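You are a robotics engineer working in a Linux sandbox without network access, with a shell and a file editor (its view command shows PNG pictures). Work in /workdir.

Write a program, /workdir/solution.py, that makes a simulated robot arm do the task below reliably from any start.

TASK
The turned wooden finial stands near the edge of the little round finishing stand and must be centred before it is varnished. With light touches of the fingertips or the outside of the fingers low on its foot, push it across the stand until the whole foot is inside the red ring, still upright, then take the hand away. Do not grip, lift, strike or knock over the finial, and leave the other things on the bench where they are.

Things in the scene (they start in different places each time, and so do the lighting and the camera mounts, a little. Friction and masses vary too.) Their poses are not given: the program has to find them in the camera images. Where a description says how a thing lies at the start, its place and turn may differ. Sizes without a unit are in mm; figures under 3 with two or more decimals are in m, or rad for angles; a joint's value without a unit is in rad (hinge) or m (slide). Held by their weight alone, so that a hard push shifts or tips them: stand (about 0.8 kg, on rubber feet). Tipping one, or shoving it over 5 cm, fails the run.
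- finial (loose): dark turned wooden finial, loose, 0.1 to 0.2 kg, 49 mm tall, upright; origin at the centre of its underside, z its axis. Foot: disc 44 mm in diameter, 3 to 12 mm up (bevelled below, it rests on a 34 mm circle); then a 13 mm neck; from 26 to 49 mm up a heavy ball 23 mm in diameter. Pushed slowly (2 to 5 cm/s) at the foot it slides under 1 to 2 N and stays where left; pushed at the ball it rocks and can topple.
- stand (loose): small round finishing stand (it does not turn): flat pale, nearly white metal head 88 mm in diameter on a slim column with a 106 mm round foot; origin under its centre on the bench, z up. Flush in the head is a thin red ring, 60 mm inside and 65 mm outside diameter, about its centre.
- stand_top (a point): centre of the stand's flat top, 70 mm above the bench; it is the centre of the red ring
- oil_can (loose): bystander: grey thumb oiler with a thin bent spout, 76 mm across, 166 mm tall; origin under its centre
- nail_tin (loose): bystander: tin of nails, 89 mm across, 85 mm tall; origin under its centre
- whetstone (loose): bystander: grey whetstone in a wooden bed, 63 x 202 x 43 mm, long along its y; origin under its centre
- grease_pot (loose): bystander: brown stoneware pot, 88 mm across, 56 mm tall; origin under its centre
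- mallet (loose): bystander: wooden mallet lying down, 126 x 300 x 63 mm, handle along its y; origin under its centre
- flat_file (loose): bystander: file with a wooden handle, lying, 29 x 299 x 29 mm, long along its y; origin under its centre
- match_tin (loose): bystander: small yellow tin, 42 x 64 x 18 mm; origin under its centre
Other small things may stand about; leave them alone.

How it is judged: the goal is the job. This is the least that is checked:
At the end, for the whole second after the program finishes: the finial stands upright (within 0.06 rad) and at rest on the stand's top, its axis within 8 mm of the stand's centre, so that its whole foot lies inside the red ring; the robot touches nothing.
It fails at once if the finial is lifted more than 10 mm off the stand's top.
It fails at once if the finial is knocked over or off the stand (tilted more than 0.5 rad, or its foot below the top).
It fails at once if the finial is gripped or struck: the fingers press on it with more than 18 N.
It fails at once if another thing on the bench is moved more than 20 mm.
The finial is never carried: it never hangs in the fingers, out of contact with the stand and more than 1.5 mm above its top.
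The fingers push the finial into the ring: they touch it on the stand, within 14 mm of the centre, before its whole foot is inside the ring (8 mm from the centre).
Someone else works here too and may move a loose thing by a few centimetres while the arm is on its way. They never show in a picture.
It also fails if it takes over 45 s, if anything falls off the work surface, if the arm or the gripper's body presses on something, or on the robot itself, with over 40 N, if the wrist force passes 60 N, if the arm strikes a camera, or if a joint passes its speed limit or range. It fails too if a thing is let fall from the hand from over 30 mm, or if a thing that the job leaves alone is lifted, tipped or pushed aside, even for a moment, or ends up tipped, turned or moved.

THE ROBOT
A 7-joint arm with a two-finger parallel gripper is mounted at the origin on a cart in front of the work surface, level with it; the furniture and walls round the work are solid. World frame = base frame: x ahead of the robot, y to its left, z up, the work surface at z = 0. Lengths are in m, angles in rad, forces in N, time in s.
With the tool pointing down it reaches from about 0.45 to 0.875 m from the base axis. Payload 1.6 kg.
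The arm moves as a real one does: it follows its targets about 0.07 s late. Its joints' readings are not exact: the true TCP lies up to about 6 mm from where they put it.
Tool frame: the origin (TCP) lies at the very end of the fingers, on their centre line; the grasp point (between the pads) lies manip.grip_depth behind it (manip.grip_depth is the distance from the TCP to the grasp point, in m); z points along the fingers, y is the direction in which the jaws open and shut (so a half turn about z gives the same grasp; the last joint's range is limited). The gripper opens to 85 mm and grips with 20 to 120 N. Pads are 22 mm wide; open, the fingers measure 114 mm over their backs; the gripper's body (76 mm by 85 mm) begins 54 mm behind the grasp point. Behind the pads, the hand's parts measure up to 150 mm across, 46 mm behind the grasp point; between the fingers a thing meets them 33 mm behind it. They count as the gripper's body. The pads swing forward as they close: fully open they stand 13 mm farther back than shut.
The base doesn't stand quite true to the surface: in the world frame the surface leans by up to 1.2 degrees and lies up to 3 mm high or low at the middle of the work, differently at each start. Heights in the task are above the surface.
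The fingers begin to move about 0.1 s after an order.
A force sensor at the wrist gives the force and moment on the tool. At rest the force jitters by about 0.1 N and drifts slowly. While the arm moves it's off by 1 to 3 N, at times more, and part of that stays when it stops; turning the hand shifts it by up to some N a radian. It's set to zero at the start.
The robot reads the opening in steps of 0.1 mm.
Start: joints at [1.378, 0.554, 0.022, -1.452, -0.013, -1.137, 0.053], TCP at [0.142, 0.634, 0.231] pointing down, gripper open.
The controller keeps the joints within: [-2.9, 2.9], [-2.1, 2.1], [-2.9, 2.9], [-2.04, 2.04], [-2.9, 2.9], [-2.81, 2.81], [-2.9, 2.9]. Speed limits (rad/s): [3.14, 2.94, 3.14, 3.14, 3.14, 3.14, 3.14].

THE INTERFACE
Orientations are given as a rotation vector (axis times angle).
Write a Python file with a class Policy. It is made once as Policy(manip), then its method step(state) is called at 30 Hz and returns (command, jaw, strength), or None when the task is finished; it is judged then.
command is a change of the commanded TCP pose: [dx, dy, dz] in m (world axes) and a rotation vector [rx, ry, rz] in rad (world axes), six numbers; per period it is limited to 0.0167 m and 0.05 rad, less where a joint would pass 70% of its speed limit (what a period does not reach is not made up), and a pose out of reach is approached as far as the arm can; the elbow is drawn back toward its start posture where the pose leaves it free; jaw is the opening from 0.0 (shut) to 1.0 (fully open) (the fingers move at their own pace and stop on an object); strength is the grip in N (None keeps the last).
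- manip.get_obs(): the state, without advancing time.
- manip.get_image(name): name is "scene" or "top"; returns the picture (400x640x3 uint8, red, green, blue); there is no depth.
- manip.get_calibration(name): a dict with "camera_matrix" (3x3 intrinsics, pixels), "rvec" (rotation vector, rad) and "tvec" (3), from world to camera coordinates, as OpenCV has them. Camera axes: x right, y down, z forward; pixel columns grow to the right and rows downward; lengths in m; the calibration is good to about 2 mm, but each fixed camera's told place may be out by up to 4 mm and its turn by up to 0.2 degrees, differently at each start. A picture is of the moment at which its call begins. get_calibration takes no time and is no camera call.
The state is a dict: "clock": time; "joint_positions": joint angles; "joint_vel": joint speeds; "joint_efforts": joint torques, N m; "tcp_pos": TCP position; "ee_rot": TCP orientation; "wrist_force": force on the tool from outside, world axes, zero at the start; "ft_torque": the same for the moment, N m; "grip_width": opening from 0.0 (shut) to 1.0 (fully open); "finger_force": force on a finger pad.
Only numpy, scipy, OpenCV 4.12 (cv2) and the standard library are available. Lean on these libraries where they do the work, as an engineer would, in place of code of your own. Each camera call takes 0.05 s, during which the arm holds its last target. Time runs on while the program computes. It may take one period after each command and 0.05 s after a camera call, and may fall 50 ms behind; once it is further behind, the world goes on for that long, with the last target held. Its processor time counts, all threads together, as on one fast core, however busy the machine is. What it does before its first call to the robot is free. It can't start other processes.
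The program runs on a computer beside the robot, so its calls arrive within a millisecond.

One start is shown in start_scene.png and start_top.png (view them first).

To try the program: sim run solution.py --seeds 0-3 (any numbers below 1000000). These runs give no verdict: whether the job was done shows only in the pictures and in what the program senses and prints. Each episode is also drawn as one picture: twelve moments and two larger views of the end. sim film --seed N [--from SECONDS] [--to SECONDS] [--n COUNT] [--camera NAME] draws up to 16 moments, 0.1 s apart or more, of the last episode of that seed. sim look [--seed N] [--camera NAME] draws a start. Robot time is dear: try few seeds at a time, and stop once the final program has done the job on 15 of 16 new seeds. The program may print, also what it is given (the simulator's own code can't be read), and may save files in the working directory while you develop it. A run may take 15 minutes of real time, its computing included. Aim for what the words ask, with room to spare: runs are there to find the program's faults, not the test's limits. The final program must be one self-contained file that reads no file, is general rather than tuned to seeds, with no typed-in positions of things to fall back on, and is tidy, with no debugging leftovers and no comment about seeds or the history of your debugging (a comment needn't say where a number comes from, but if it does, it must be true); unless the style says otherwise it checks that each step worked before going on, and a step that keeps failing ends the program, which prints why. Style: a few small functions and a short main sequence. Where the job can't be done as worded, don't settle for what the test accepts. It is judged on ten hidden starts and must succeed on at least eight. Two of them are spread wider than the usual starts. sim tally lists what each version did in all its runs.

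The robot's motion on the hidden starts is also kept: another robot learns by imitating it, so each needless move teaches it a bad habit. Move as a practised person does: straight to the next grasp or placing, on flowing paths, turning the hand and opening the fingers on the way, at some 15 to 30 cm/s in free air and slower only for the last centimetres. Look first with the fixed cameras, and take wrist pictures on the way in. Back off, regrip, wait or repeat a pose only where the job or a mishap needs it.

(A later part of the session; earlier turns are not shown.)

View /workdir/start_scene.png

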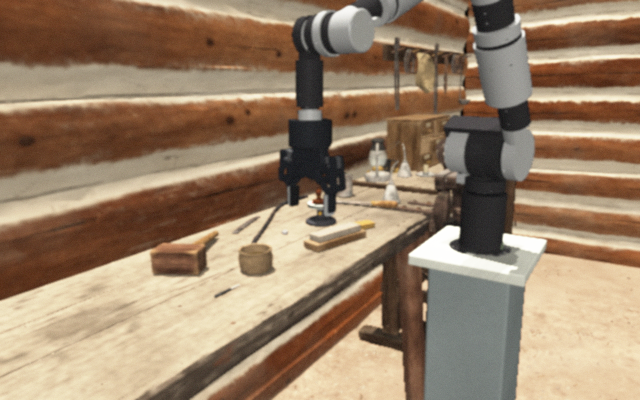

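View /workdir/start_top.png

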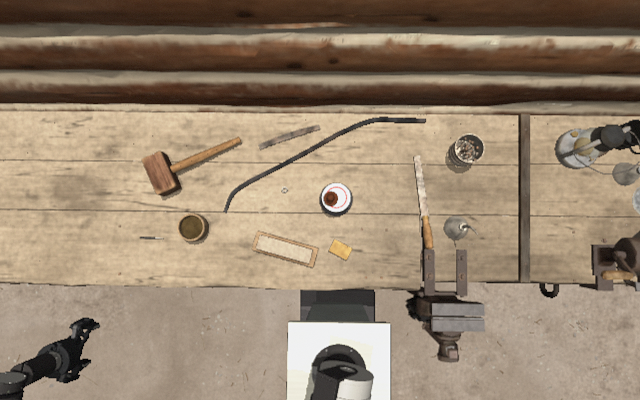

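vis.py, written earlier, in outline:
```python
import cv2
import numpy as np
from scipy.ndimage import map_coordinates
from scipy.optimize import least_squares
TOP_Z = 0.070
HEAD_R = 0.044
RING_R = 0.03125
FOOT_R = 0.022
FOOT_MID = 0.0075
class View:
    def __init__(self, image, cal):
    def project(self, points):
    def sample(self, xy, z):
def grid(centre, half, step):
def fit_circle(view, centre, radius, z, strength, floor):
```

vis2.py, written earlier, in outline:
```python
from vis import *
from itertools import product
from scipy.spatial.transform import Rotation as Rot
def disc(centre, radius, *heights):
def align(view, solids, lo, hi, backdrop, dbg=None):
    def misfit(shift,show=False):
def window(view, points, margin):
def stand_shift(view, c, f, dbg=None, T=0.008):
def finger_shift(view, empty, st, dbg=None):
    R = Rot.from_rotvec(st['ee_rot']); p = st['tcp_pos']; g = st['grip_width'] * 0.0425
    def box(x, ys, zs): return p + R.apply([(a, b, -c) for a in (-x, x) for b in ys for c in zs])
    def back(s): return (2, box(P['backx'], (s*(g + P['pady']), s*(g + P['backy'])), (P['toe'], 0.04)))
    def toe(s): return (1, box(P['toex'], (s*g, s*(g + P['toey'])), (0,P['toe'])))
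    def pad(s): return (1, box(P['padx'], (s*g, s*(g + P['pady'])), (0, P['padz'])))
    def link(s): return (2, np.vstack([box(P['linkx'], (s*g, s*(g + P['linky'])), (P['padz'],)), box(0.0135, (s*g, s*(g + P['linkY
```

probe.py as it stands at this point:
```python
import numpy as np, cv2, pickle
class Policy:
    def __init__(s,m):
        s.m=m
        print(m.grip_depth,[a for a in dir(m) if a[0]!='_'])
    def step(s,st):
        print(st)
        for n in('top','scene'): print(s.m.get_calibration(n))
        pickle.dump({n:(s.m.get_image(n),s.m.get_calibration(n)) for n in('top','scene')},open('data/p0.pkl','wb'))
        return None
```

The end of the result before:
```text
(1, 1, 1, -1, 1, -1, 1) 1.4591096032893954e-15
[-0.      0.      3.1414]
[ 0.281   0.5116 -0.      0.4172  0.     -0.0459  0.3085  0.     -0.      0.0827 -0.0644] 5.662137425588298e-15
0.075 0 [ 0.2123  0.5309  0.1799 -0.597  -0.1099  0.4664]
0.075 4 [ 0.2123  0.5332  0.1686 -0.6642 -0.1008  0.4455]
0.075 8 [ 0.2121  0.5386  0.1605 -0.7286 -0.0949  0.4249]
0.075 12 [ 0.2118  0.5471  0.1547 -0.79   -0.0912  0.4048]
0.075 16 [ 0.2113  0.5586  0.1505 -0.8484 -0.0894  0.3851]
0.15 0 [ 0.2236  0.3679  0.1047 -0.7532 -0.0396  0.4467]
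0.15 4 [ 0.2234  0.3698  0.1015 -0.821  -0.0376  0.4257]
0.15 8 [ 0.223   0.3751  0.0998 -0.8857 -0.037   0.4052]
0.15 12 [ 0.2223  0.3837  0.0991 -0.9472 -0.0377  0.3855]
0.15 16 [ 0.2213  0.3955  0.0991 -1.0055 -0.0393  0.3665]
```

```bash
cd /workdir; for s in $(seq 12 51); do sim look --seed $s --camera top; done | awk '{print $2}' > looks.txt; cat > dist.py <<'E'
from vis import *
import pickle
np.set_printoptions(precision=0,suppress=True)
d=pickle.load(open('data/p0.pkl','rb'));ref=cv2.cvtColor(d['top'][0],cv2.COLOR_RGB2GRAY)
S=cv2.SIFT_create(contrastThreshold=.01);m=np.zeros_like(ref);m[105:285]=255;k0,d0=S.detectAndCompute(ref,m)
out=[]
for s,f in enumerate([f'pics/look_{i}.png' for i in range(5,17)]+open('looks.txt').read().split()):
    im=cv2.imread(f);k,dd=S.detectAndCompute(cv2.cvtColor(im,cv2.COLOR_BGR2GRAY),None)
    M=[a for a,b in cv2.BFMatcher().knnMatch(d0,dd,2) if a.distance<.8*b.distance]
    H,_=cv2.findHomography(np.array([k[a.trainIdx].pt for a in M]),np.array([k0[a.queryIdx].pt for a in M]),cv2.RANSAC,1.5)
    b,h,r,fo=find_top(View(cv2.warpPerspective(im,H,(640,400))[...,::-1],d['top'][1]))
    o=fo[0]-h[0];n=np.linalg.norm(o)
    out.append((np.linalg.norm(fo[0]+o/n*.048),s,h[0]*1e3,round(n*1e3,1),round(np.degrees(np.arctan2(o[1],o[0]))),round(b,2),h[2],r[2],fo[2]))
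for o in sorted(out): print(round(o[0],3),*o[1:])
E
python3 dist.py
```

```text
0.399 47 [456.  71.] 19.3 -151 0.79 68 55 64
0.412 11 [462. -22.] 18.3 -144 0.76 69 54 56
0.429 26 [462.  31.] 17.0 -121 0.8 72 55 67
0.431 43 [495. -36.] 20.0 -170 0.83 67 55 55
0.433 28 [482. 112.] 17.0 179 0.76 68 54 63
0.437 48 [438. -33.] 19.2 92 0.8 71 55 63
0.445 18 [500. -65.] 17.3 -163 0.76 72 53 64
0.447 33 [ 494. -114.] 19.2 141 0.78 65 54 58
0.461 0 [516. -41.] 21.2 -152 0.73 66 53 48
0.462 36 [471.  49.] 20.4 109 0.82 65 55 57
0.462 32 [ 389. -180.] 17.4 -88 0.79 59 54 67
0.473 10 [513. -86.] 18.3 -147 0.78 69 52 64
0.487 19 [536. -36.] 17.1 -146 0.82 71 56 66
0.503 41 [457.  17.] 18.8 52 0.75 71 54 68
0.506 50 [570.  24.] 17.2 -178 0.79 71 52 50
0.508 8 [493.  88.] 19.3 98 0.75 66 56 58
0.509 1 [566.  23.] 17.3 155 0.71 67 53 64
0.515 20 [449.  52.] 18.9 -16 0.76 51 49 45
0.534 45 [549.  -2.] 19.4 -106 0.77 64 52 48
0.537 6 [598. -45.] 18.8 -163 0.81 59 52 54
0.544 29 [507. 104.] 18.6 81 0.77 69 54 69
0.545 23 [594.  34.] 19.4 -137 0.75 59 52 52
0.545 42 [539.  56.] 18.8 97 0.83 60 54 56
0.548 38 [482. -68.] 18.4 -33 0.77 58 52 55
0.548 21 [612.  14.] 17.0 -167 0.81 66 54 58
0.55 44 [ 594. -136.] 17.6 -168 0.77 54 52 55
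0.557 24 [529.  92.] 17.4 -66 0.81 55 53 60
0.56 17 [509. -53.] 17.1 39 0.79 70 56 62
0.572 35 [620.  -7.] 17.7 139 0.79 72 54 65
0.573 39 [493. -99.] 21.4 -11 0.78 58 56 54
0.586 14 [574. -70.] 16.2 -93 0.79 66 55 67
0.589 22 [578. -24.] 19.1 82 0.79 69 55 66
0.592 27 [544. -18.] 19.5 -49 0.81 59 55 51
0.596 12 [544. -39.] 17.2 -45 0.81 61 56 68
0.597 3 [537.   7.] 16.7 23 0.78 69 56 67
0.605 2 [540. -43.] 16.4 7 0.78 66 49 49
0.612 13 [576. 117.] 17.8 -60 0.8 70 53 63
0.614 40 [545.  50.] 19.0 -3 0.81 61 53 61
0.614 46 [ 575. -101.] 19.8 57 0.83 67 53 54
0.62 25 [591. -72.] 17.4 63 0.8 67 53 45
0.628 9 [ 655. -160.] 20.3 122 0.75 56 52 59
0.628 34 [639. -96.] 18.0 -117 0.82 70 54 60
0.635 4 [ 670. -128.] 20.4 -146 0.75 54 54 53
0.636 7 [615. -30.] 18.1 -78 0.82 64 53 58
0.64 31 [601. -59.] 15.8 -64 0.75 63 53 54
0.647 15 [577.  79.] 18.5 -8 0.76 57 56 61
0.651 16 [583. -20.] 19.7 -8 0.79 59 55 52
0.652 37 [629. -46.] 16.9 70 0.8 69 53 68
0.661 51 [590.  90.] 18.3 -7 0.83 58 56 56
0.663 5 [652. -14.] 15.4 -84 0.78 64 55 67
0.688 30 [619.  39.] 20.2 14 0.77 54 48 39
0.713 49 [646. -66.] 20.8 19 0.78 60 54 51
```

```bash
cd /workdir; cat > vis3.py <<'E'
from vis import *
from itertools import product
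from scipy.spatial.transform import Rotation as Rot
P=dict(cell=5,T=.011,T1=.005,blur=1.0,ring=1)
FINE=5; SEARCH=5
def disc(centre, radius, *heights):
    a = np.linspace(0, 2 * np.pi, 32, endpoint=False)
    return np.vstack([np.c_[centre + radius * np.c_[np.cos(a), np.sin(a)], np.full(32, z)] for z in heights])
def tents(n):
    k = round(n / P['cell'])
    return (1 - abs(np.linspace(0, k, n)[:, None] - np.arange(k + 1))).clip(0)
def align(view, solids, region, dbg=None):
    uv = view.project(region)
    lo, hi = np.int32(uv.min(0)) - 3, np.int32(uv.max(0)) + 5
    w, h = hi - lo
    label = np.zeros(((h + 2 * SEARCH) * FINE, (w + 2 * SEARCH) * FINE), np.uint8)
    for shade, points in solids:
        uv = (view.project(points) - lo + SEARCH + 0.5) * FINE - 0.5
        cv2.fillConvexPoly(label, cv2.convexHull(np.int32(uv * 16)), shade, shift=4)
    cover = np.dstack([cv2.GaussianBlur(np.float32(label == k), (0, 0), P['blur'] * FINE) for k in range(label.max() + 1)])
    seen = view.image[lo[1]:hi[1], lo[0]:hi[0]].reshape(-1, 3).astype(float)
    back = np.kron(tents(h), tents(w))
    def solve(A):
        return A @ np.linalg.solve(A.T @ A + 1e-3*np.eye(A.shape[1]), A.T @ seen)
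    def misfit(shift,show=False):
        u, v = SEARCH * FINE + FINE // 2 - np.array(shift)
        c = cover[v::FINE, u::FINE][:h, :w].reshape(w * h, -1)
        out = solve(np.c_[c[:, 1:], c[:, :1] * back])
        if show: dbg.append(np.vstack([seen.reshape(h,w,3),out.reshape(h,w,3)]))
        return np.mean((out-seen)**2)
    coarse = range(-(SEARCH - 1) * FINE, SEARCH * FINE, FINE)
    best = min(product(coarse, coarse), key=misfit)
    best = min(product(*[range(b - 3, b + 4) for b in best]), key=misfit)
    if dbg is not None: misfit(best,True)
    return np.array(best) / FINE, misfit(best)/np.mean((solve(back)-seen)**2)

def stand_shift(view, c, f, dbg=None):
    z = TOP_Z; T=P['T']
    solids = [(4, disc(c, 0.012, 0.02, z - T)), (5, disc(c, HEAD_R, z - T, z)),(3, disc(c, HEAD_R, z - P['T1'], z)), (1, disc(c, HEAD_R, z))]
    if P['ring']: solids+=[(6,disc(c,.0325,z)),(1,disc(c,.03,z))]
    solids+=[(2, np.vstack([disc(f, 0.017, z), disc(f, FOOT_R, z + 0.003, z + 0.012)])), (2, disc(f, 0.0065, z, z + 0.03)),
              (2, np.vstack([disc(f, 0.0115*np.cos(a), z+0.0375+0.0115*np.sin(a)) for a in np.linspace(-1.3,1.3,7)]))]
    return align(view, solids, disc(c, HEAD_R, z - T, z + 0.006), dbg)

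def finger_shift(view, st, dbg=None):
    R = Rot.from_rotvec(st['ee_rot']); p = st['tcp_pos']; g = st['grip_width'] * 0.0425
    def box(x, ys, zs): return p + R.apply([(a, b, -c) for a in (-x, x) for b in ys for c in zs])
    near = np.sign(R.inv().apply(view.eye - p)[1])
    def back(s): return (2, box(.0055, (s*(g + .0065), s*(g + .0135)), (.006, 0.04)))
    def toe(s): return (1, box(.007, (s*g, s*(g + .0105)), (0,.006)))
    def pad(s): return (1, box(.01, (s*g, s*(g + .0065)), (0, .0375)))
    def link(s): return (2, np.vstack([box(.011, (s*g, s*(g + .016)), (.0375,)), box(0.0135, (s*g, s*(g + .037)), (0.065,))]))
    solids = [toe(-near),back(-near), link(-near), pad(-near), pad(near), toe(near),back(near), link(near)]
    return align(view, solids, box(0.011, (-g-0.0135, g+0.0135), (-0.002, 0.036)), dbg)
from vis2 import to_world
E
cat > an4.py <<'E'
from vis3 import *
import pickle,time
np.set_printoptions(precision=2,suppress=True,linewidth=250)
D=[]
for i,zt in ((4168,72.8),(3323,69.5),(4622,69.2)):
    log,pics=pickle.load(open(f'data/e_{i}.pkl','rb'))
    v=View(*pics[0][3:]); _,h,_,f=find_top(v); D.append((h[0],f[0],[p for p in pics if p[1]=='scene']))
for cell,T,T1 in ((8,.011,.005),(5,.011,.005),(3.5,.011,.005),(3.5,.008,.004),(3.5,.014,.007)):
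  P.update(cell=cell,T=T,T1=T1);print(P)
  for c,f,sel in D:
    t=time.time()
    S=np.array([np.r_[stand_shift(View(*sel[k][3:]),c,f)] for k in (0,2,4,6,8,9,10,11,12,13,14,17,18)]);print(' S',S[:,1],S[:,2],round((time.time()-t)/13,3))
    if T==.011:
      S=np.array([np.r_[finger_shift(View(*sel[k][3:]),sel[k][2])] for k in range(9,19)]);print('   F',S[:,0],S[:,1],S[:,2])
E
OMP_NUM_THREADS=1 python3 an4.py
```

```text
{'cell': 8, 'T': 0.011, 'T1': 0.005, 'blur': 1.0, 'ring': 1}
 S [4.6 0.4 0.4 0.4 0.4 0.4 0.4 0.4 0.6 0.6 0.2 1.  1. ] [0.65 0.14 0.14 0.14 0.13 0.13 0.13 0.13 0.34 0.32 0.34 0.17 0.18] 0.011
   F [ 0.6  0.6  0.6  0.6  0.6  0.6  0.4  0.6  0.6 -4.6] [ 0.8  1.   1.   0.8  0.8  1.   0.4  0.6  0.6 -4.6] [0.13 0.17 0.21 0.38 0.49 0.61 0.32 0.48 0.62 0.69]
 S [1.2 1.  1.2 1.2 1.2 1.2 1.2 1.2 1.2 1.2 1.2 1.2 1.2] [0.21 0.79 0.2  0.2  0.2  0.2  0.2  0.2  0.24 0.32 0.34 0.2  0.27] 0.011
   F [-2.  -2.4 -2.4 -2.2 -2.2 -2.2 -2.  -2.6 -2.4 -2.4] [1.  1.2 1.  1.2 1.2 1.  1.2 1.6 1.  0.8] [0.15 0.13 0.15 0.16 0.15 0.22 0.62 0.73 0.55 0.67]
 S [3.8 2.  2.  2.  2.  2.2 3.  2.4 2.  1.8 2.  2.  2. ] [0.86 0.2  0.2  0.2  0.19 0.28 0.38 0.59 0.63 0.34 0.22 0.18 0.19] 0.011
   F [-2.  -2.2 -2.2 -2.  -2.2 -2.  -1.8 -1.4 -2.  -2. ] [2.  1.8 1.6 2.  1.2 1.2 1.  1.  1.6 1.4] [0.26 0.23 0.34 0.32 0.72 0.61 0.37 0.42 0.22 0.54]
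{'cell': 5, 'T': 0.011, 'T1': 0.005, 'blur': 1.0, 'ring': 1}
 S [4.4 0.4 0.4 0.4 0.4 0.4 0.4 0.4 0.8 0.4 0.2 1.  1.2] [1.02 0.17 0.16 0.16 0.16 0.16 0.16 0.16 0.41 0.43 0.47 0.21 0.2 ] 0.018
   F [0.6 0.6 0.4 0.4 0.6 0.6 0.6 0.6 0.4 0.6] [0.8 1.  1.  0.8 0.8 0.8 0.6 0.8 0.8 0.8] [0.17 0.18 0.21 0.29 0.42 0.47 0.12 0.19 0.43 0.51]
 S [ 1.2 -1.4  1.2  1.2  1.2  1.2  1.2  1.2  1.2  1.2  1.2  1.2  1.2] [0.33 1.22 0.34 0.34 0.35 0.34 0.34 0.34 0.5  0.61 0.61 0.34 0.47] 0.019
   F [-2.  -2.4 -2.4 -2.4 -2.4 -2.2 -2.2  4.6 -2.4 -2.2] [ 1.   1.   1.2  1.2  1.2  1.   1.2 -3.6  1.   1. ] [0.42 0.27 0.27 0.26 0.19 0.36 0.75 0.66 0.49 0.58]
 S [4.6 2.  2.  2.  2.  2.  4.2 4.2 1.6 1.8 2.  2.  2. ] [1.83 0.3  0.3  0.31 0.29 0.4  0.67 1.07 1.2  0.68 0.37 0.3  0.3 ] 0.017
   F [-1.8 -2.2 -2.  -2.  -2.  -2.  -1.8 -1.8 -2.  -2. ] [1.8 1.6 1.4 1.4 1.4 1.2 1.2 1.4 1.4 1.2] [0.22 0.29 0.27 0.26 0.4  0.55 0.42 0.53 0.17 0.32]
{'cell': 3.5, 'T': 0.011, 'T1': 0.005, 'blur': 1.0, 'ring': 1}
 S [4.6 0.4 0.4 0.4 0.4 0.4 0.4 0.4 0.6 2.  2.2 1.2 1.2] [2.47 0.33 0.32 0.32 0.31 0.32 0.31 0.31 0.86 1.14 1.61 0.5  0.47] 0.029
   F [0.6 0.6 0.6 0.4 0.6 0.6 0.6 0.6 0.6 0.6] [0.8 1.  1.  0.8 0.8 1.  0.6 1.  1.2 0.6] [0.2  0.21 0.29 0.4  0.56 0.31 0.4  0.49 0.61 0.56]
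 S [1.2 4.4 1.2 1.2 1.2 1.2 1.2 1.2 1.  1.2 1.2 1.2 1.2] [0.23 1.34 0.23 0.23 0.23 0.23 0.23 0.22 0.32 0.53 0.59 0.21 0.24] 0.031
   F [-2.2 -2.4 -2.4 -2.4 -2.4 -2.4 -2.2 -2.6 -2.4 -2.6] [1.  1.  1.2 1.2 1.4 1.2 1.4 1.4 1.  1.4] [0.35 0.15 0.32 0.45 0.5  0.54 0.73 0.76 0.85 0.69]
 S [4.6 2.  2.  2.  2.  2.  2.8 2.  1.6 1.8 2.  2.  2. ] [3.33 0.31 0.31 0.32 0.31 0.62 0.75 1.57 1.16 0.63 0.36 0.31 0.31] 0.028
   F [-1.8 -2.2 -2.  -2.  -2.  -2.  -1.6 -1.6 -1.8 -1.8] [1.6 1.4 1.  1.2 1.4 1.4 1.4 1.6 1.2 1.2] [0.39 0.26 0.35 0.39 0.46 0.46 0.47 0.39 0.28 0.35]
{'cell': 3.5, 'T': 0.008, 'T1': 0.004, 'blur': 1.0, 'ring': 1}
 S [4.6 0.4 0.4 0.4 0.4 0.4 0.4 0.4 1.2 0.6 0.2 1.  1.2] [2.51 0.42 0.42 0.42 0.4  0.41 0.4  0.4  0.97 0.76 1.37 0.47 0.46] 0.029
 S [1.2 4.6 1.2 1.2 1.2 1.2 1.2 1.2 1.2 1.4 1.4 1.2 1.2] [0.3  1.25 0.31 0.3  0.31 0.3  0.3  0.29 0.44 0.57 0.63 0.28 0.33] 0.031
 S [4.6 2.  2.  2.  2.  2.  2.8 2.2 1.6 2.  2.  2.  2. ] [2.88 0.28 0.28 0.29 0.28 0.48 0.72 1.41 1.23 0.75 0.36 0.27 0.27] 0.028
{'cell': 3.5, 'T': 0.014, 'T1': 0.007, 'blur': 1.0, 'ring': 1}
 S [4.6 0.2 0.2 0.2 0.2 0.2 0.2 0.2 0.6 1.8 2.  1.2 1.2] [2.58 0.38 0.38 0.38 0.37 0.38 0.38 0.37 0.84 1.21 1.74 0.53 0.5 ] 0.029
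 S [1.2 0.6 1.2 1.2 1.2 1.2 1.2 1.2 1.  1.2 1.  1.2 1.2] [0.39 2.25 0.41 0.41 0.41 0.4  0.41 0.4  0.61 0.67 0.64 0.38 0.47] 0.038
 S [4.  2.  2.  2.  2.  2.  3.2 2.4 1.6 1.8 2.  2.  2. ] [4.43 0.54 0.54 0.54 0.54 0.82 0.65 1.8  1.43 0.81 0.58 0.53 0.52] 0.03
```

```bash
cd /workdir; cat > solution.py <<'E'
"""Centre the finial on its stand with one light push of the fingertips.

The top camera gives the way from the finial to the centre of the ring. The scene
camera, which sees stand and fingertips together, lines them up in height and
sideways. The wrist moment tells where the fingers meet the foot, and the push
goes on from there by the distance seen.
"""
from collections import namedtuple
from itertools import product

import cv2
import numpy as np
from scipy.optimize import least_squares
from scipy.spatial.transform import Rotation

cv2.setNumThreads(1)

# Sizes, m
TOP_Z = 0.070
HEAD_R = 0.044
RING_R = 0.03125
FOOT_R = 0.022
PAD_HALF = 0.011
FULL_OPENING = 0.085

# The push
GAP = 0.010          # fingers a little apart make a wider face to push with
TIP_HEIGHT = 0.006   # above the stand; the foot's edge is 3 to 12 mm up
RUN_UP = 0.016       # covers the errors of camera and arm
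HOVER_Z = 0.145      # clears the ball
STOP_LEAD = 0.001    # the arm runs on this far after the order to go back
CENTRED = 0.0055     # the ring allows 8 mm
MAX_PUSHES = 3
TOUCH_MOMENT = 0.02  # N m: a smaller step is noise
HARD_MOMENT = 0.45   # N m: more than the finial can give
HARD_FORCE = 6.0     # N

# Motion
FREE_SPEED, DOWN_SPEED, PUSH_SPEED = 0.28, 0.16, 0.025  # m/s
TURN_SPEED = 1.2               # rad/s
BRAKING, MAX_ACCEL = 0.5, 1.0  # m/s^2
NEAR_REACH = 0.472             # nearer the base than this the hand has to lean
WRIST_LENGTH = 0.295
MAX_LEAN = 0.35                # rad: any more and the fingers would meet the ball
UP = np.array([0.0, 0.0, 1.0])

# Stand centre and finial axis (x, y), as the top camera sees them
Layout = namedtuple("Layout", "stand finial")
# Where the TCP is when it meets the foot, the push's direction and length, the hand's turn
Stroke = namedtuple("Stroke", "contact way length rot")


class Failure(Exception):
    """A step has failed for good."""


# ---------------------------------------------------------------- top camera

class View:
    """A picture and its calibration."""

    def __init__(self, image, calibration):
        self.image = image.astype(np.float32)
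        self.K = np.asarray(calibration["camera_matrix"])
        self.R = cv2.Rodrigues(np.asarray(calibration["rvec"]))[0]
        self.eye = -self.R.T @ np.ravel(calibration["tvec"])

    def project(self, points):
        p = (points - self.eye) @ self.R.T @ self.K.T
        return p[..., :2] / p[..., 2:]

    def sample(self, xy, z):
        """The colours at a 2-D array of points on the level z."""
        uv = self.project(np.dstack([xy, np.full(xy.shape[:2], z)]))
        return cv2.remap(self.image, np.float32(uv), None, cv2.INTER_CUBIC)

    def shift_to_world(self, pixels, point):
        """The smallest move of a point that shifts its image by so many pixels."""
        ray = point - self.eye
        move = self.R.T @ np.r_[pixels, 0] * (self.R[2] @ ray) / self.K[0, 0]
        return move - ray * (move @ ray) / (ray @ ray)


def grid(centre, half, step):
    a = np.arange(-half, half + step / 2, step)
    return np.dstack(np.meshgrid(a, a)) + centre


def circle(count):
    a = np.linspace(0, 2 * np.pi, count, endpoint=False)
    return np.c_[np.cos(a), np.sin(a)]


def fit_edge(view, centre, radius, z, channel, sign):
    """Centre of a round edge where a colour rises (sign 1) or falls outward, or None."""
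    for reach in (0.007, 0.004):
        radii = radius + np.arange(-reach, reach, 0.00025)
        xy = centre + circle(72)[:, None] * radii[:, None]
        slope = sign * np.gradient(view.sample(xy, z)[..., channel], axis=1)
        slope = cv2.GaussianBlur(slope, (19, 1), 3)
        k = slope.argmax(1)
        edge = xy[np.arange(72), k][(slope.max(1) > 2.5) & (k > 0) & (k < len(radii) - 1)]
        if len(edge) < 20:
            return None
        fit = least_squares(lambda c: np.linalg.norm(edge - c[:2], axis=1) - c[2],
                            np.r_[centre, radius], loss="cauchy", f_scale=0.0006)
        centre = fit.x[:2]
    good = np.sum(abs(fit.fun) < 0.0015) >= 36 and abs(fit.x[2] - radius) < 0.0025
    return centre if good else None


def find_ring(view):
    """Rough centre of the red ring, sought over all the bench that the arm reaches."""
    xy = grid((0.6, 0.0), 0.42, 0.003)
    r, g, b = cv2.split(view.sample(xy, TOP_Z))
    redness = np.clip(r - g - np.maximum(g - b, 0), 0, 60) * (b > 70)
    radius = np.linalg.norm(grid(0.0, 0.051, 0.003), axis=2)
    ring = np.float32(np.exp(-((radius - RING_R) / 0.003) ** 2))
    _, score, _, (u, v) = cv2.minMaxLoc(cv2.matchTemplate(redness, ring, cv2.TM_CCOEFF_NORMED))
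    return xy[v + len(ring) // 2, u + len(ring) // 2] if score > 0.35 else None


def find_layout(view):
    """The stand and the finial on it, or None if they are not in clear view."""
    ring = find_ring(view)
    stand = None if ring is None else fit_edge(view, ring, HEAD_R, TOP_Z, 2, -1)
    if stand is None:
        return None
    foot_z = TOP_Z + 0.0075
    xy = grid(stand, HEAD_R, 0.001)
    r, _, b = cv2.split(view.sample(xy, foot_z))
    wood = (r > 1.4 * b) & (b < 90) & (np.linalg.norm(xy - stand, axis=2) < HEAD_R)
    if wood.sum() < 400:
        return None
    finial = fit_edge(view, xy[wood].mean(0), FOOT_R, foot_z, 0, 1)
    return None if finial is None else Layout(stand, finial)


# -------------------------------------------------------------- scene camera

def tents(size):
    """Piecewise linear basis along one side of a window, a knot every 6 pixels or so."""
    k = round(size / 6)
    return np.maximum(1 - abs(np.linspace(0, k, size)[:, None] - np.arange(k + 1)), 0)


def align(view, solids, region, fine=5, search=5):
    """Slide a drawing of convex solids over the picture near the points `region`.

    solids is a list of (shade number, corners), back to front; the shades' colours and a
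    smooth background are fitted. Returns the misfit (0 is perfect, 1 is no better
    than the background alone) and how far the thing is seen from where it was drawn, m.
    """
    uv = view.project(region)
    lo, hi = np.int32(uv.min(0)) - 3, np.int32(uv.max(0)) + 5
    if min(lo) < 0 or any(hi > view.image.shape[1::-1]):
        return np.inf, np.zeros(3)
    w, h = hi - lo
    drawing = np.zeros(((h + 2 * search) * fine, (w + 2 * search) * fine), np.uint8)
    for shade, corners in solids:
        uv = (view.project(corners) - lo + search + 0.5) * fine - 0.5
        cv2.fillConvexPoly(drawing, cv2.convexHull(np.int32(uv * 16)), shade, shift=4)
    cover = np.dstack([cv2.GaussianBlur(np.float32(drawing == shade), (0, 0), fine)
                       for shade in range(drawing.max() + 1)])
    seen = np.float64(view.image[lo[1]:hi[1], lo[0]:hi[0]].reshape(-1, 3))
    background = np.kron(tents(h), tents(w))

    def residual(basis):
        normal = basis.T @ basis + 1e-3 * np.eye(basis.shape[1])
        return np.mean((basis @ np.linalg.solve(normal, basis.T @ seen) - seen) ** 2)

    def misfit(shift):
        u, v = search * fine + fine // 2 - np.array(shift)
        c = cover[v::fine, u::fine][:h, :w].reshape(w * h, -1)
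        return residual(np.c_[c[:, 1:], c[:, :1] * background])

    whole_pixels = range((1 - search) * fine, search * fine, fine)
    best = min(product(whole_pixels, repeat=2), key=misfit)
    best = min(product(*(range(b - 3, b + 4) for b in best)), key=misfit)
    return (misfit(best) / residual(background),
            view.shift_to_world(np.array(best) / fine, region.mean(0)))


def turned(centre, *profile):
    """Corners of a round solid; profile is (radius, height above the stand's top) pairs."""
    return np.vstack([np.c_[centre + r * circle(32), np.full(32, TOP_Z + z)] for r, z in profile])


def sight_stand(view, layout):
    s, f = layout
    ball = [(0.0115 * np.cos(a), 0.0375 + 0.0115 * np.sin(a)) for a in np.linspace(-1.3, 1.3, 7)]
    solids = [(1, turned(s, (0.012, -0.05), (0.012, -0.011))),   # column
              (2, turned(s, (HEAD_R, -0.011), (HEAD_R, 0))),     # head's side, lower
              (3, turned(s, (HEAD_R, -0.005), (HEAD_R, 0))),     # and upper
              (4, turned(s, (HEAD_R, 0))),                       # top
              (5, turned(s, (0.0325, 0))), (4, turned(s, (0.030, 0))),  # ring
              (6, turned(f, (0.017, 0), (FOOT_R, 0.003), (FOOT_R, 0.012))),
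              (6, turned(f, (0.0065, 0), (0.0065, 0.03))),
              (6, turned(f, *ball))]
    return align(view, solids, turned(s, (HEAD_R, -0.011), (HEAD_R, 0.006)))


def sight_fingers(view, state):
    tcp, rot = state["tcp_pos"], Rotation.from_rotvec(state["ee_rot"])
    half_gap = state["grip_width"] * FULL_OPENING / 2
    near = np.sign(rot.inv().apply(view.eye - tcp)[1])

    def part(side, *sections):
        """Each section is (half width, inner face, outer face, way back from the tip), mm."""
        return tcp + rot.apply([(x / 1e3, side * (half_gap + y / 1e3), -back / 1e3)
                                for half, inner, outer, back in sections
                                for x in (-half, half) for y in (inner, outer)])

    pad = 1, (10, 0, 6.5, 0), (10, 0, 6.5, 37.5)
    toe = 1, (7, 0, 10.5, 0), (7, 0, 10.5, 6)
    backing = 2, (5.5, 6.5, 13.5, 6), (5.5, 6.5, 13.5, 40)
    link = 2, (11, 0, 16, 37.5), (13.5, 0, 37, 65)
    solids = [(shade, part(side, *sections))
              for side, parts in ((-near, (toe, backing, link, pad)), (near, (pad, toe, backing, link)))
              for shade, *sections in parts]
    region = np.vstack([part(side, (11, 0, 13.5, -2), (11, 0, 13.5, 36)) for side in (-1, 1)])
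    return align(view, solids, region)


def best_sighting(sightings):
    """Median offset of the sightings that fit nearly as well as the best, or None."""
    least = min((misfit for misfit, _ in sightings), default=np.inf)
    if least > 0.55:
        return None
    return np.median([offset for misfit, offset in sightings if misfit <= 1.3 * least], axis=0)


# ------------------------------------------------------- planning and motion

def azimuth(v):
    return np.arctan2(v[1], v[0])


def wrap(angle, period=2 * np.pi):
    return (angle + period / 2) % period - period / 2


def limit(v, size):
    return v * min(1.0, size / max(np.linalg.norm(v), 1e-12))


def plan_stroke(layout, rot_now):
    """Push along the tool's x axis, so that the narrow sides of both pads meet the foot."""
    length = np.linalg.norm(layout.stand - layout.finial)
    way = np.r_[layout.stand - layout.finial, 0] / length
    contact = np.r_[layout.finial, TOP_Z + TIP_HEIGHT] - way * (FOOT_R + PAD_HALF)
    start = contact - way * RUN_UP
    bearing = azimuth(start)
    # Of the two equal turns, take the one that is near and keeps the last joint in range.
    easy = bearing + np.clip(wrap(azimuth(rot_now.apply([1, 0, 0])) - bearing) / 2, -0.7, 0.7)
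    yaw = easy + wrap(azimuth(way) - easy, np.pi)
    lean = np.clip((NEAR_REACH - np.hypot(*start[:2])) / WRIST_LENGTH, 0, MAX_LEAN)
    rot = Rotation.from_euler("xzyz", [np.pi, yaw - bearing, lean, bearing])
    return Stroke(contact + UP * PAD_HALF * np.sin(lean), way, length, rot)


def find_touch(travel, moment):
    """The travel at which the moment steps up, or None if it has no clear step."""
    n = len(moment)
    splits = np.arange(3, n - 2)
    if not len(splits):
        return None
    steps = np.array([np.mean(moment[k:]) - np.mean(moment[:k]) for k in splits])
    best = np.argmax(steps * np.sqrt(splits * (n - splits)))
    k = splits[best]
    return (travel[k - 1] + travel[k]) / 2 if steps[best] > TOUCH_MOMENT else None


class Hand:
    """Steers the commanded pose toward goals, with limited speed and acceleration."""

    def __init__(self, state):
        self.pos = np.array(state["tcp_pos"])
        self.sent = self.pos.copy()
        self.rot = Rotation.from_rotvec(state["ee_rot"])
        self.vel = np.zeros(3)
        self.clock = state["clock"]

    def distance(self, goal):
        return np.linalg.norm(goal - self.pos)

    def turn_to(self, rot):
        return (rot * self.rot.inv()).as_rotvec()

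    def heading(self, goal):
        """The way to the goal round the base, which keeps the hand within reach."""
        radius = np.hypot(*self.pos[:2])
        out = np.r_[self.pos[:2], 0] / radius
        return (out * (np.hypot(*goal[:2]) - radius) + UP * (goal[2] - self.pos[2])
                + np.cross(UP, out) * radius * wrap(azimuth(goal) - azimuth(self.pos)))

    def steer(self, clock, goal, rot, speed, end_speed=0.0):
        dt = np.clip(clock - self.clock, 1 / 30, 0.1)
        self.clock = clock
        heading, turn = self.heading(goal), self.turn_to(rot)
        left, angle = np.linalg.norm(heading), np.linalg.norm(turn)
        speed = min(speed, np.sqrt(end_speed ** 2 + 2 * BRAKING * left),
                    left * TURN_SPEED / max(angle, 1e-6))
        self.vel += limit(limit(heading / dt, speed) - self.vel, MAX_ACCEL * dt)
        self.pos = self.pos + self.vel * dt
        share = np.linalg.norm(self.vel) * dt / max(left - 0.05, 0.2 * left, 1e-6)
        turn = limit(turn * min(share, 1.0), 0.048)
        move = limit(self.pos - self.sent, 0.016)
        self.sent = self.sent + move
        self.rot = Rotation.from_rotvec(turn) * self.rot
        return np.r_[move, turn], GAP / FULL_OPENING, 20.0


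# ------------------------------------------------------------------- the job

class Policy:
    def __init__(self, manip):
        self.manip = manip
        self.state = self.hand = None
        self.extra_height = 0.0
        self.commands = self.main()

    def step(self, state):
        self.state = state
        try:
            return next(self.commands, None)
        except Failure as reason:
            print("Stopped:", reason)
            return None

    def main(self):
        self.hand = Hand(self.state)
        layout = self.survey()
        for _ in range(MAX_PUSHES):
            layout, stroke = yield from self.approach(layout)
            if (yield from self.lower(stroke)):
                yield from self.push(stroke)
            yield from self.withdraw(layout, stroke)
            layout = self.survey()
            off_centre = np.linalg.norm(layout.finial - layout.stand)
            print(f"The finial is {off_centre * 1e3:.1f} mm from the centre.")
            if off_centre < CENTRED:
                return
        raise Failure(f"the finial is still off centre after {MAX_PUSHES} pushes")

    def look(self, camera):
        return View(self.manip.get_image(camera), self.manip.get_calibration(camera))

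    def survey(self):
        for _ in range(3):
            layout = find_layout(self.look("top"))
            if layout:
                return layout
        raise Failure("the top camera shows no finial upright on the stand")

    def steer(self, goal, rot, speed, end_speed=0.0):
        return self.hand.steer(self.state["clock"], goal, rot, speed, end_speed)

    def follow(self, layout):
        """The layout anew if someone has moved the stand or the finial, else the same."""
        seen = find_layout(self.look("top"))
        moved = seen and np.linalg.norm(np.subtract(seen, layout), axis=1).max() > 0.004
        return seen if moved else layout

    def approach(self, layout):
        """Fly to above the start of the stroke, looking on the way with each camera in turn."""
        stroke = plan_stroke(layout, self.hand.rot)
        stands, fingers = [], []
        looked, top_next = self.state["clock"], False
        while True:
            hover = np.r_[(stroke.contact - stroke.way * RUN_UP)[:2], HOVER_Z]
            left = self.hand.distance(hover)
            arrived = left < 0.025
            if arrived or (left < 0.55 and self.state["clock"] - looked > 0.24):
                looked = self.state["clock"]
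                if top_next and not arrived:
                    seen = self.follow(layout)
                    if seen is not layout:
                        layout, stroke, stands = seen, plan_stroke(seen, self.hand.rot), []
                else:
                    view = self.look("scene")
                    stands.append(sight_stand(view, layout))
                    if left < 0.2:
                        fingers.append(sight_fingers(view, self.state))
                top_next = not top_next
            if arrived:
                return layout, self.line_up(stroke, stands, fingers)
            yield self.steer(hover, stroke.rot, FREE_SPEED, 0.08)

    def line_up(self, stroke, stands, fingers):
        """Correct the stroke by how stand and fingertips lie to each other in the scene camera."""
        stand, tips = best_sighting(stands), best_sighting(fingers)
        shift = UP * self.extra_height
        if stand is None or tips is None:
            print("The scene camera is unclear; going by the top camera and by touch.")
        else:
            shift = shift + limit(stand - tips, 0.016)
        return stroke._replace(contact=stroke.contact + shift)

    def lower(self, stroke):
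        """Come down behind the foot. False if the fingers land on something."""
        start = stroke.contact - stroke.way * RUN_UP
        free_force = self.state["wrist_force"][2]
        while self.hand.distance(start) > 0.001:
            height = self.hand.pos[2] - start[2]
            yield self.steer(start + UP * height / 2, stroke.rot,
                             min(DOWN_SPEED, 0.02 + 4 * abs(height)), DOWN_SPEED)
            if self.state["wrist_force"][2] - free_force > HARD_FORCE:
                print("The fingers met something on the way down.")
                self.extra_height += 0.003 * (height < 0.005)
                return False
        return True

    def push(self, stroke):
        """Slide forward, feel for the foot and push it on by the stroke's length."""
        axis = np.cross(UP, stroke.way)
        travel, moment = [], []
        end = RUN_UP
        for _ in range(120):
            ahead = (self.hand.pos - stroke.contact) @ stroke.way + 0.005
            yield self.steer(stroke.contact + stroke.way * ahead, stroke.rot, PUSH_SPEED)
            travel.append((self.state["tcp_pos"] - stroke.contact) @ stroke.way)
            moment.append(self.state["ft_torque"] @ axis)
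            if moment[-1] - np.mean(moment[:3]) > HARD_MOMENT:
                print("The fingers met the stand's rim.")
                self.extra_height += 0.003
                return
            touch = find_touch(travel, moment)
            end = RUN_UP if touch is None else touch + stroke.length - STOP_LEAD
            if travel[-1] >= end:
                break
        if touch is None:
            print("The fingers did not feel the foot.")

    def withdraw(self, layout, stroke):
        """Back off the foot, rise clear of the ball and go out of the top camera's way."""
        back = self.hand.pos - stroke.way * 0.014
        x, y = layout.stand
        aside = np.array([max(x - 0.04, NEAR_REACH), max(y + 0.16, y / 2 + 0.19), HOVER_Z + 0.03])
        for goal, within, end_speed in ((back + UP * 0.008, 0.008, 0.1),
                                        (np.r_[back[:2], HOVER_Z], 0.015, 0.15),
                                        (aside, 0.002, 0.0)):
            while self.hand.distance(goal) > within:
                yield self.steer(goal, stroke.rot, FREE_SPEED, end_speed)
        self.hand.vel[:] = 0
E
cat > tail.py <<'E'

import pickle
TOUCH=True
Base=Policy
class Policy(Base):
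    def __init__(s,m):
        super().__init__(m); s.log=[];s.pics=[];s.tag='';s.info={}
    def step(s,st):
        s.log.append((s.tag,st,None if s.hand is None else s.hand.sent.copy()))
        r=super().step(st)
        if r is None: pickle.dump((s.log,s.pics,s.info),open('data/r_%d.pkl'%s.id,'wb'))
        return r
    def look(s,n):
        im=s.manip.get_image(n);c=s.manip.get_calibration(n)
        if not s.pics: s.id=int(abs(c['tvec'][0])*1e6)
        s.pics.append((s.tag,n,s.state,im,c));return View(im,c)
    def follow(s,l):
        r=super().follow(l)
        if r is not l: print('MOVED',round(s.state['clock'],2),s.state['tcp_pos'].round(3),(np.subtract(r,l)*1e3).round(1).tolist())
        return r
    def line_up(s,k,a,b):
        r=super().line_up(k,a,b); s.k=r; s.sh=r.contact-k.contact
        print('id',s.id,'contact',k.contact.round(3),'way',round(np.degrees(azimuth(k.way))),'len',round(k.length*1e3,1),'shift',(s.sh*1e3).round(1))
        for q in(a,b): print('  ',[(round(float(m),2),round(float(o[2])*1e3,1)) for m,o in q])
        s.info['stroke']=tuple(r)[:3]; s.info['shift']=s.sh; return r
    def approach(s,l):
        s.tag='fly'; r=yield from super().approach(l); s.info['layout']=tuple(r[0]); return r
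    def lower(s,k):
        s.tag='lower'; return (yield from super().lower(k))
    def push(s,k):
        s.tag='push'; yield from super().push(k)
        L=[l[1] for l in s.log if l[0]=='push']
        tr=[(l['tcp_pos']-k.contact)@k.way for l in L];mo=[l['ft_torque']@np.cross(UP,k.way) for l in L]
        t=find_touch(tr,mo); print('touch',t and round(t*1e3,1),'moment',np.int32((mo-np.mean(mo[:3]))*1e3).tolist())
    def withdraw(s,l,k):
        s.tag='out'; yield from super().withdraw(l,k)
    def survey(s):
        l=s.l=super().survey()
        if s.tag: o=np.r_[l.finial-l.stand,0]; print('END t',round(s.state['clock'],1),'along %.1f side %.1f'%(o@s.k.way*1e3,np.cross(s.k.way,o)[2]*1e3),'stand moved',((l.stand-s.info['layout'][0])*1e3).round(1))
        return l
    def main(s):
        yield from super().main()
        if not TOUCH: return
        s.tag='truth'; k=s.k; p=np.r_[s.l.finial+s.sh[:2],0]-k.way*0.042
        for g,v in ((p+UP*.15,.25),(p+UP*(k.contact[2]+.002),.07)):
            while s.hand.distance(g)>.001: yield s.steer(g,k.rot,v)
        for i in range(6): yield s.steer(g,k.rot,v)
        f=s.state['wrist_force'][2]
        while s.state['wrist_force'][2]-f<3 and s.hand.pos[2]>.055: yield s.steer(p+UP*.05,k.rot,.008)
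        z=s.state['tcp_pos'][2]; zp=np.mean([l[1]['tcp_pos'][2] for l in s.log if l[0]=='push'][-20:]); s.info['z']=z
        print('TRUE tip height %.1f (planned %.1f) top %.1f'%((zp-z)*1e3,(k.contact[2]-z)*1e3,z*1e3))
        while s.hand.distance(p+UP*.1)>.002: yield s.steer(p+UP*.1,k.rot,.1)
E
cat solution.py tail.py > dev.py; sim run dev.py --seeds 3-6
```

```text
seed 3: stopped at 0.05 s: the program stopped with an error, or used up its computing time (0.05 s)
  peaks (forces smoothed over 0.04 s; joint_speed as a share of its limit): {'wrist_N': 0.01, 'joint_speed': 0.0}
  printed:
    Traceback (most recent call last):
      File "/workdir/dev.py", line 455, in step
        r=super().step(st)
      File "/workdir/dev.py", line 326, in step
        return next(self.commands, None)
      File "/workdir/dev.py", line 487, in main
        yield from super().main()
      File "/workdir/dev.py", line 335, in main
        layout, stroke = yield from self.approach(layout)
                         ^^^^^^^^^^^^^^^^^^^^^^^^^^^^^^^^
      File "/workdir/dev.py", line 472, in approach
        s.tag='fly'; r=yield from super().approach(l); s.info['layout']=tuple(r[0]); return r
                       ^^^^^^^^^^^^^^^^^^^^^^^^^^^^^^
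      File "/workdir/dev.py", line 367, in approach
        stroke = plan_stroke(layout, self.hand.rot)
      File "/workdir/dev.py", line 258, in plan_stroke
        rot = Rotation.from_euler("xzyz", [np.pi, yaw - bearing, lean, bearing])
      File "scipy/spatial/transform/_rotation.pyx", line 1413, in scipy.spatial.transform._rotation.Rotation.from_euler
    ValueError: Expected axis specification to be a non-empty string of upto 3 characters, got xzyz
seed 4: stopped at 0.05 s: the program stopped with an error, or used up its computing time (0.05 s)
  peaks (forces smoothed over 0.04 s; joint_speed as a share of its limit): {'wrist_N': 0.02, 'joint_speed': 0.0}
  printed:
    Traceback (most recent call last):
      File "/workdir/dev.py", line 455, in step
        r=super().step(st)
      File "/workdir/dev.py", line 326, in step
        return next(self.commands, None)
      File "/workdir/dev.py", line 487, in main
        yield from super().main()
      File "/workdir/dev.py", line 335, in main
        layout, stroke = yield from self.approach(layout)
                         ^^^^^^^^^^^^^^^^^^^^^^^^^^^^^^^^
      File "/workdir/dev.py", line 472, in approach
        s.tag='fly'; r=yield from super().approach(l); s.info['layout']=tuple(r[0]); return r
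                       ^^^^^^^^^^^^^^^^^^^^^^^^^^^^^^
      File "/workdir/dev.py", line 367, in approach
        stroke = plan_stroke(layout, self.hand.rot)
      File "/workdir/dev.py", line 258, in plan_stroke
        rot = Rotation.from_euler("xzyz", [np.pi, yaw - bearing, lean, bearing])
      File "scipy/spatial/transform/_rotation.pyx", line 1413, in scipy.spatial.transform._rotation.Rotation.from_euler
    ValueError: Expected axis specification to be a non-empty string of upto 3 characters, got xzyz
seed 5: stopped at 0.05 s: the program stopped with an error, or used up its computing time (0.05 s)
  peaks (forces smoothed over 0.04 s; joint_speed as a share of its limit): {'wrist_N': 0.01, 'joint_speed': 0.0}
  printed:
    Traceback (most recent call last):
      File "/workdir/dev.py", line 455, in step
        r=super().step(st)
      File "/workdir/dev.py", line 326, in step
        return next(self.commands, None)
      File "/workdir/dev.py", line 487, in main
        yield from super().main()
      File "/workdir/dev.py", line 335, in main
        layout, stroke = yield from self.approach(layout)
                         ^^^^^^^^^^^^^^^^^^^^^^^^^^^^^^^^
      File "/workdir/dev.py", line 472, in approach
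        s.tag='fly'; r=yield from super().approach(l); s.info['layout']=tuple(r[0]); return r
                       ^^^^^^^^^^^^^^^^^^^^^^^^^^^^^^
      File "/workdir/dev.py", line 367, in approach
        stroke = plan_stroke(layout, self.hand.rot)
      File "/workdir/dev.py", line 258, in plan_stroke
        rot = Rotation.from_euler("xzyz", [np.pi, yaw - bearing, lean, bearing])
      File "scipy/spatial/transform/_rotation.pyx", line 1413, in scipy.spatial.transform._rotation.Rotation.from_euler
    ValueError: Expected axis specification to be a non-empty string of upto 3 characters, got xzyz
seed 6: stopped at 0.05 s: the program stopped with an error, or used up its computing time (0.05 s)
  peaks (forces smoothed over 0.04 s; joint_speed as a share of its limit): {'wrist_N': 0.03, 'joint_speed': 0.0}
  printed:
    Traceback (most recent call last):
      File "/workdir/dev.py", line 455, in step
        r=super().step(st)
      File "/workdir/dev.py", line 326, in step
        return next(self.commands, None)
      File "/workdir/dev.py", line 487, in main
        yield from super().main()
      File "/workdir/dev.py", line 335, in main
        layout, stroke = yield from self.approach(layout)
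                         ^^^^^^^^^^^^^^^^^^^^^^^^^^^^^^^^
      File "/workdir/dev.py", line 472, in approach
        s.tag='fly'; r=yield from super().approach(l); s.info['layout']=tuple(r[0]); return r
                       ^^^^^^^^^^^^^^^^^^^^^^^^^^^^^^
      File "/workdir/dev.py", line 367, in approach
        stroke = plan_stroke(layout, self.hand.rot)
      File "/workdir/dev.py", line 258, in plan_stroke
        rot = Rotation.from_euler("xzyz", [np.pi, yaw - bearing, lean, bearing])
      File "scipy/spatial/transform/_rotation.pyx", line 1413, in scipy.spatial.transform._rotation.Rotation.from_euler
    ValueError: Expected axis specification to be a non-empty string of upto 3 characters, got xzyz
4 run
```

```bash
cd /workdir; python3 - <<'E'
s=open('solution.py').read()
s=s.replace('''Rotation.from_euler("xzyz", [np.pi, yaw - bearing, lean, bearing])''','''Rotation.from_euler("z", bearing) * Rotation.from_euler("xzy", [np.pi, yaw - bearing, lean])''')
open('solution.py','w').write(s)
E
cat > mock.py <<'E'
from solution import *
import pickle
np.set_printoptions(precision=3,suppress=True)
log,pics=pickle.load(open('data/e_4622.pkl','rb'))
class M:
    t=0
    def get_image(s,n): s.t+=.05; return s.p(n)[3]
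    def p(s,n): return [p for p in pics if p[1]==n][0 if n=='top' else 6]
    def get_calibration(s,n): return s.p(n)[4]
m=M();P=Policy(m);st=dict(log[0][1]);st['grip_width']=.12
for i in range(330):
    st['clock']=m.t;r=P.step(dict(st))
    if r is None:break
    m.t+=1/30;st['tcp_pos']=st['tcp_pos']+r[0][:3];st['ee_rot']=(Rotation.from_rotvec(r[0][3:])*Rotation.from_rotvec(st['ee_rot'])).as_rotvec()
    if i%5==0:print(round(m.t,2),st['tcp_pos'],round(np.linalg.norm(P.hand.vel),3),round(np.linalg.norm(r[0][3:]),3))
for i in range(5,17): print(find_layout(View(cv2.imread(f'pics/look_{i}.png')[...,::-1],pics[0][4])) is not None,end=' ')
print([find_layout(View(cv2.imread(f)[...,::-1],pics[0][4])) is not None for f in open('looks.txt').read().split()])
E
python3 mock.py
```

```text
0.08 [0.143 0.633 0.23 ] 0.033 0.002
0.25 [0.178 0.623 0.227] 0.25 0.012
0.42 [0.222 0.607 0.223] 0.28 0.013
0.58 [0.264 0.588 0.218] 0.28 0.013
0.75 [0.305 0.566 0.214] 0.28 0.014
0.92 [0.344 0.54  0.21 ] 0.28 0.014
1.08 [0.381 0.512 0.205] 0.28 0.014
1.25 [0.416 0.482 0.201] 0.28 0.014
1.47 [0.458 0.438 0.195] 0.28 0.014
1.68 [0.495 0.392 0.189] 0.28 0.014
1.9 [0.524 0.347 0.184] 0.28 0.035
2.12 [0.55  0.3   0.179] 0.28 0.014
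2.28 [0.574 0.244 0.173] 0.28 0.014
2.5 [0.592 0.186 0.167] 0.28 0.014
2.72 [0.604 0.127 0.161] 0.28 0.014
2.93 [0.61  0.068 0.155] 0.28 0.014
3.15 [0.61  0.014 0.15 ] 0.272 0.027
The scene camera is unclear; going by the top camera and by touch.
3.37 [ 0.606 -0.028  0.137] 0.151 0.0
3.53 [ 0.605 -0.035  0.112] 0.16 0.0
3.7 [ 0.605 -0.036  0.091] 0.094 0.0
3.87 [ 0.605 -0.036  0.081] 0.046 0.0
4.03 [ 0.604 -0.037  0.077] 0.025 0.0
4.2 [ 0.6   -0.037  0.076] 0.025 0.0
4.37 [ 0.596 -0.037  0.076] 0.025 0.0
4.53 [ 0.592 -0.038  0.076] 0.025 0.0
4.7 [ 0.587 -0.038  0.076] 0.025 0.0
4.87 [ 0.583 -0.039  0.076] 0.025 0.0
5.03 [ 0.579 -0.039  0.076] 0.025 0.0
5.2 [ 0.575 -0.04   0.076] 0.025 0.0
The fingers did not feel the foot.
5.37 [ 0.574 -0.04   0.077] 0.045 0.0
5.53 [ 0.587 -0.038  0.092] 0.16 0.0
5.7 [ 0.588 -0.038  0.127] 0.218 0.0
5.87 [ 0.584 -0.029  0.155] 0.176 0.0
6.03 [0.576 0.003 0.167] 0.254 0.0
6.2 [0.562 0.048 0.169] 0.28 0.0
6.37 [0.545 0.091 0.171] 0.28 0.0
6.53 [0.525 0.13  0.173] 0.233 0.0
6.7 [0.509 0.155 0.174] 0.145 0.0
6.87 [0.5   0.168 0.175] 0.052 0.0
The finial is 16.4 mm from the centre.
7.08 [0.518 0.145 0.171] 0.217 0.0
7.3 [0.551 0.096 0.163] 0.28 0.0
7.52 [0.578 0.043 0.155] 0.28 0.0
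7.73 [ 0.596 -0.006  0.149] 0.232 0.0
The scene camera is unclear; going by the top camera and by touch.
7.95 [ 0.605 -0.034  0.129] 0.15 0.0
8.12 [ 0.605 -0.036  0.103] 0.147 0.0
8.28 [ 0.605 -0.036  0.087] 0.072 0.0
8.45 [ 0.605 -0.036  0.079] 0.035 0.0
8.62 [ 0.602 -0.037  0.076] 0.025 0.0
8.78 [ 0.598 -0.037  0.076] 0.025 0.0
8.95 [ 0.594 -0.038  0.076] 0.025 0.0
9.12 [ 0.59  -0.038  0.076] 0.025 0.0
9.28 [ 0.586 -0.038  0.076] 0.025 0.0
9.45 [ 0.582 -0.039  0.076] 0.025 0.0
9.62 [ 0.577 -0.039  0.076] 0.025 0.0
9.78 [ 0.573 -0.04   0.076] 0.025 0.0
The fingers did not feel the foot.
9.95 [ 0.579 -0.039  0.081] 0.111 0.0
10.12 [ 0.589 -0.038  0.105] 0.206 0.0
10.28 [ 0.587 -0.037  0.14 ] 0.187 0.0
10.45 [ 0.581 -0.019  0.162] 0.196 0.0
10.62 [0.571 0.021 0.168] 0.28 0.0
10.78 [0.555 0.065 0.17 ] 0.28 0.0
10.95 [0.536 0.108 0.172] 0.28 0.0
11.12 [0.518 0.142 0.174] 0.198 0.0
11.28 [0.504 0.162 0.175] 0.109 0.0
The finial is 16.4 mm from the centre.
11.5 [0.507 0.159 0.173] 0.117 0.0
11.72 [0.529 0.131 0.169] 0.28 0.0
True True True True True True True True True True True True [True, True, True, True, True, True, True, True, True, True, True, True, True, True, True, True, True, True, True, True, True, True, True, True, True, True, True, True, True, True, True, True, True, True, True, True, True, True, True, True]
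```

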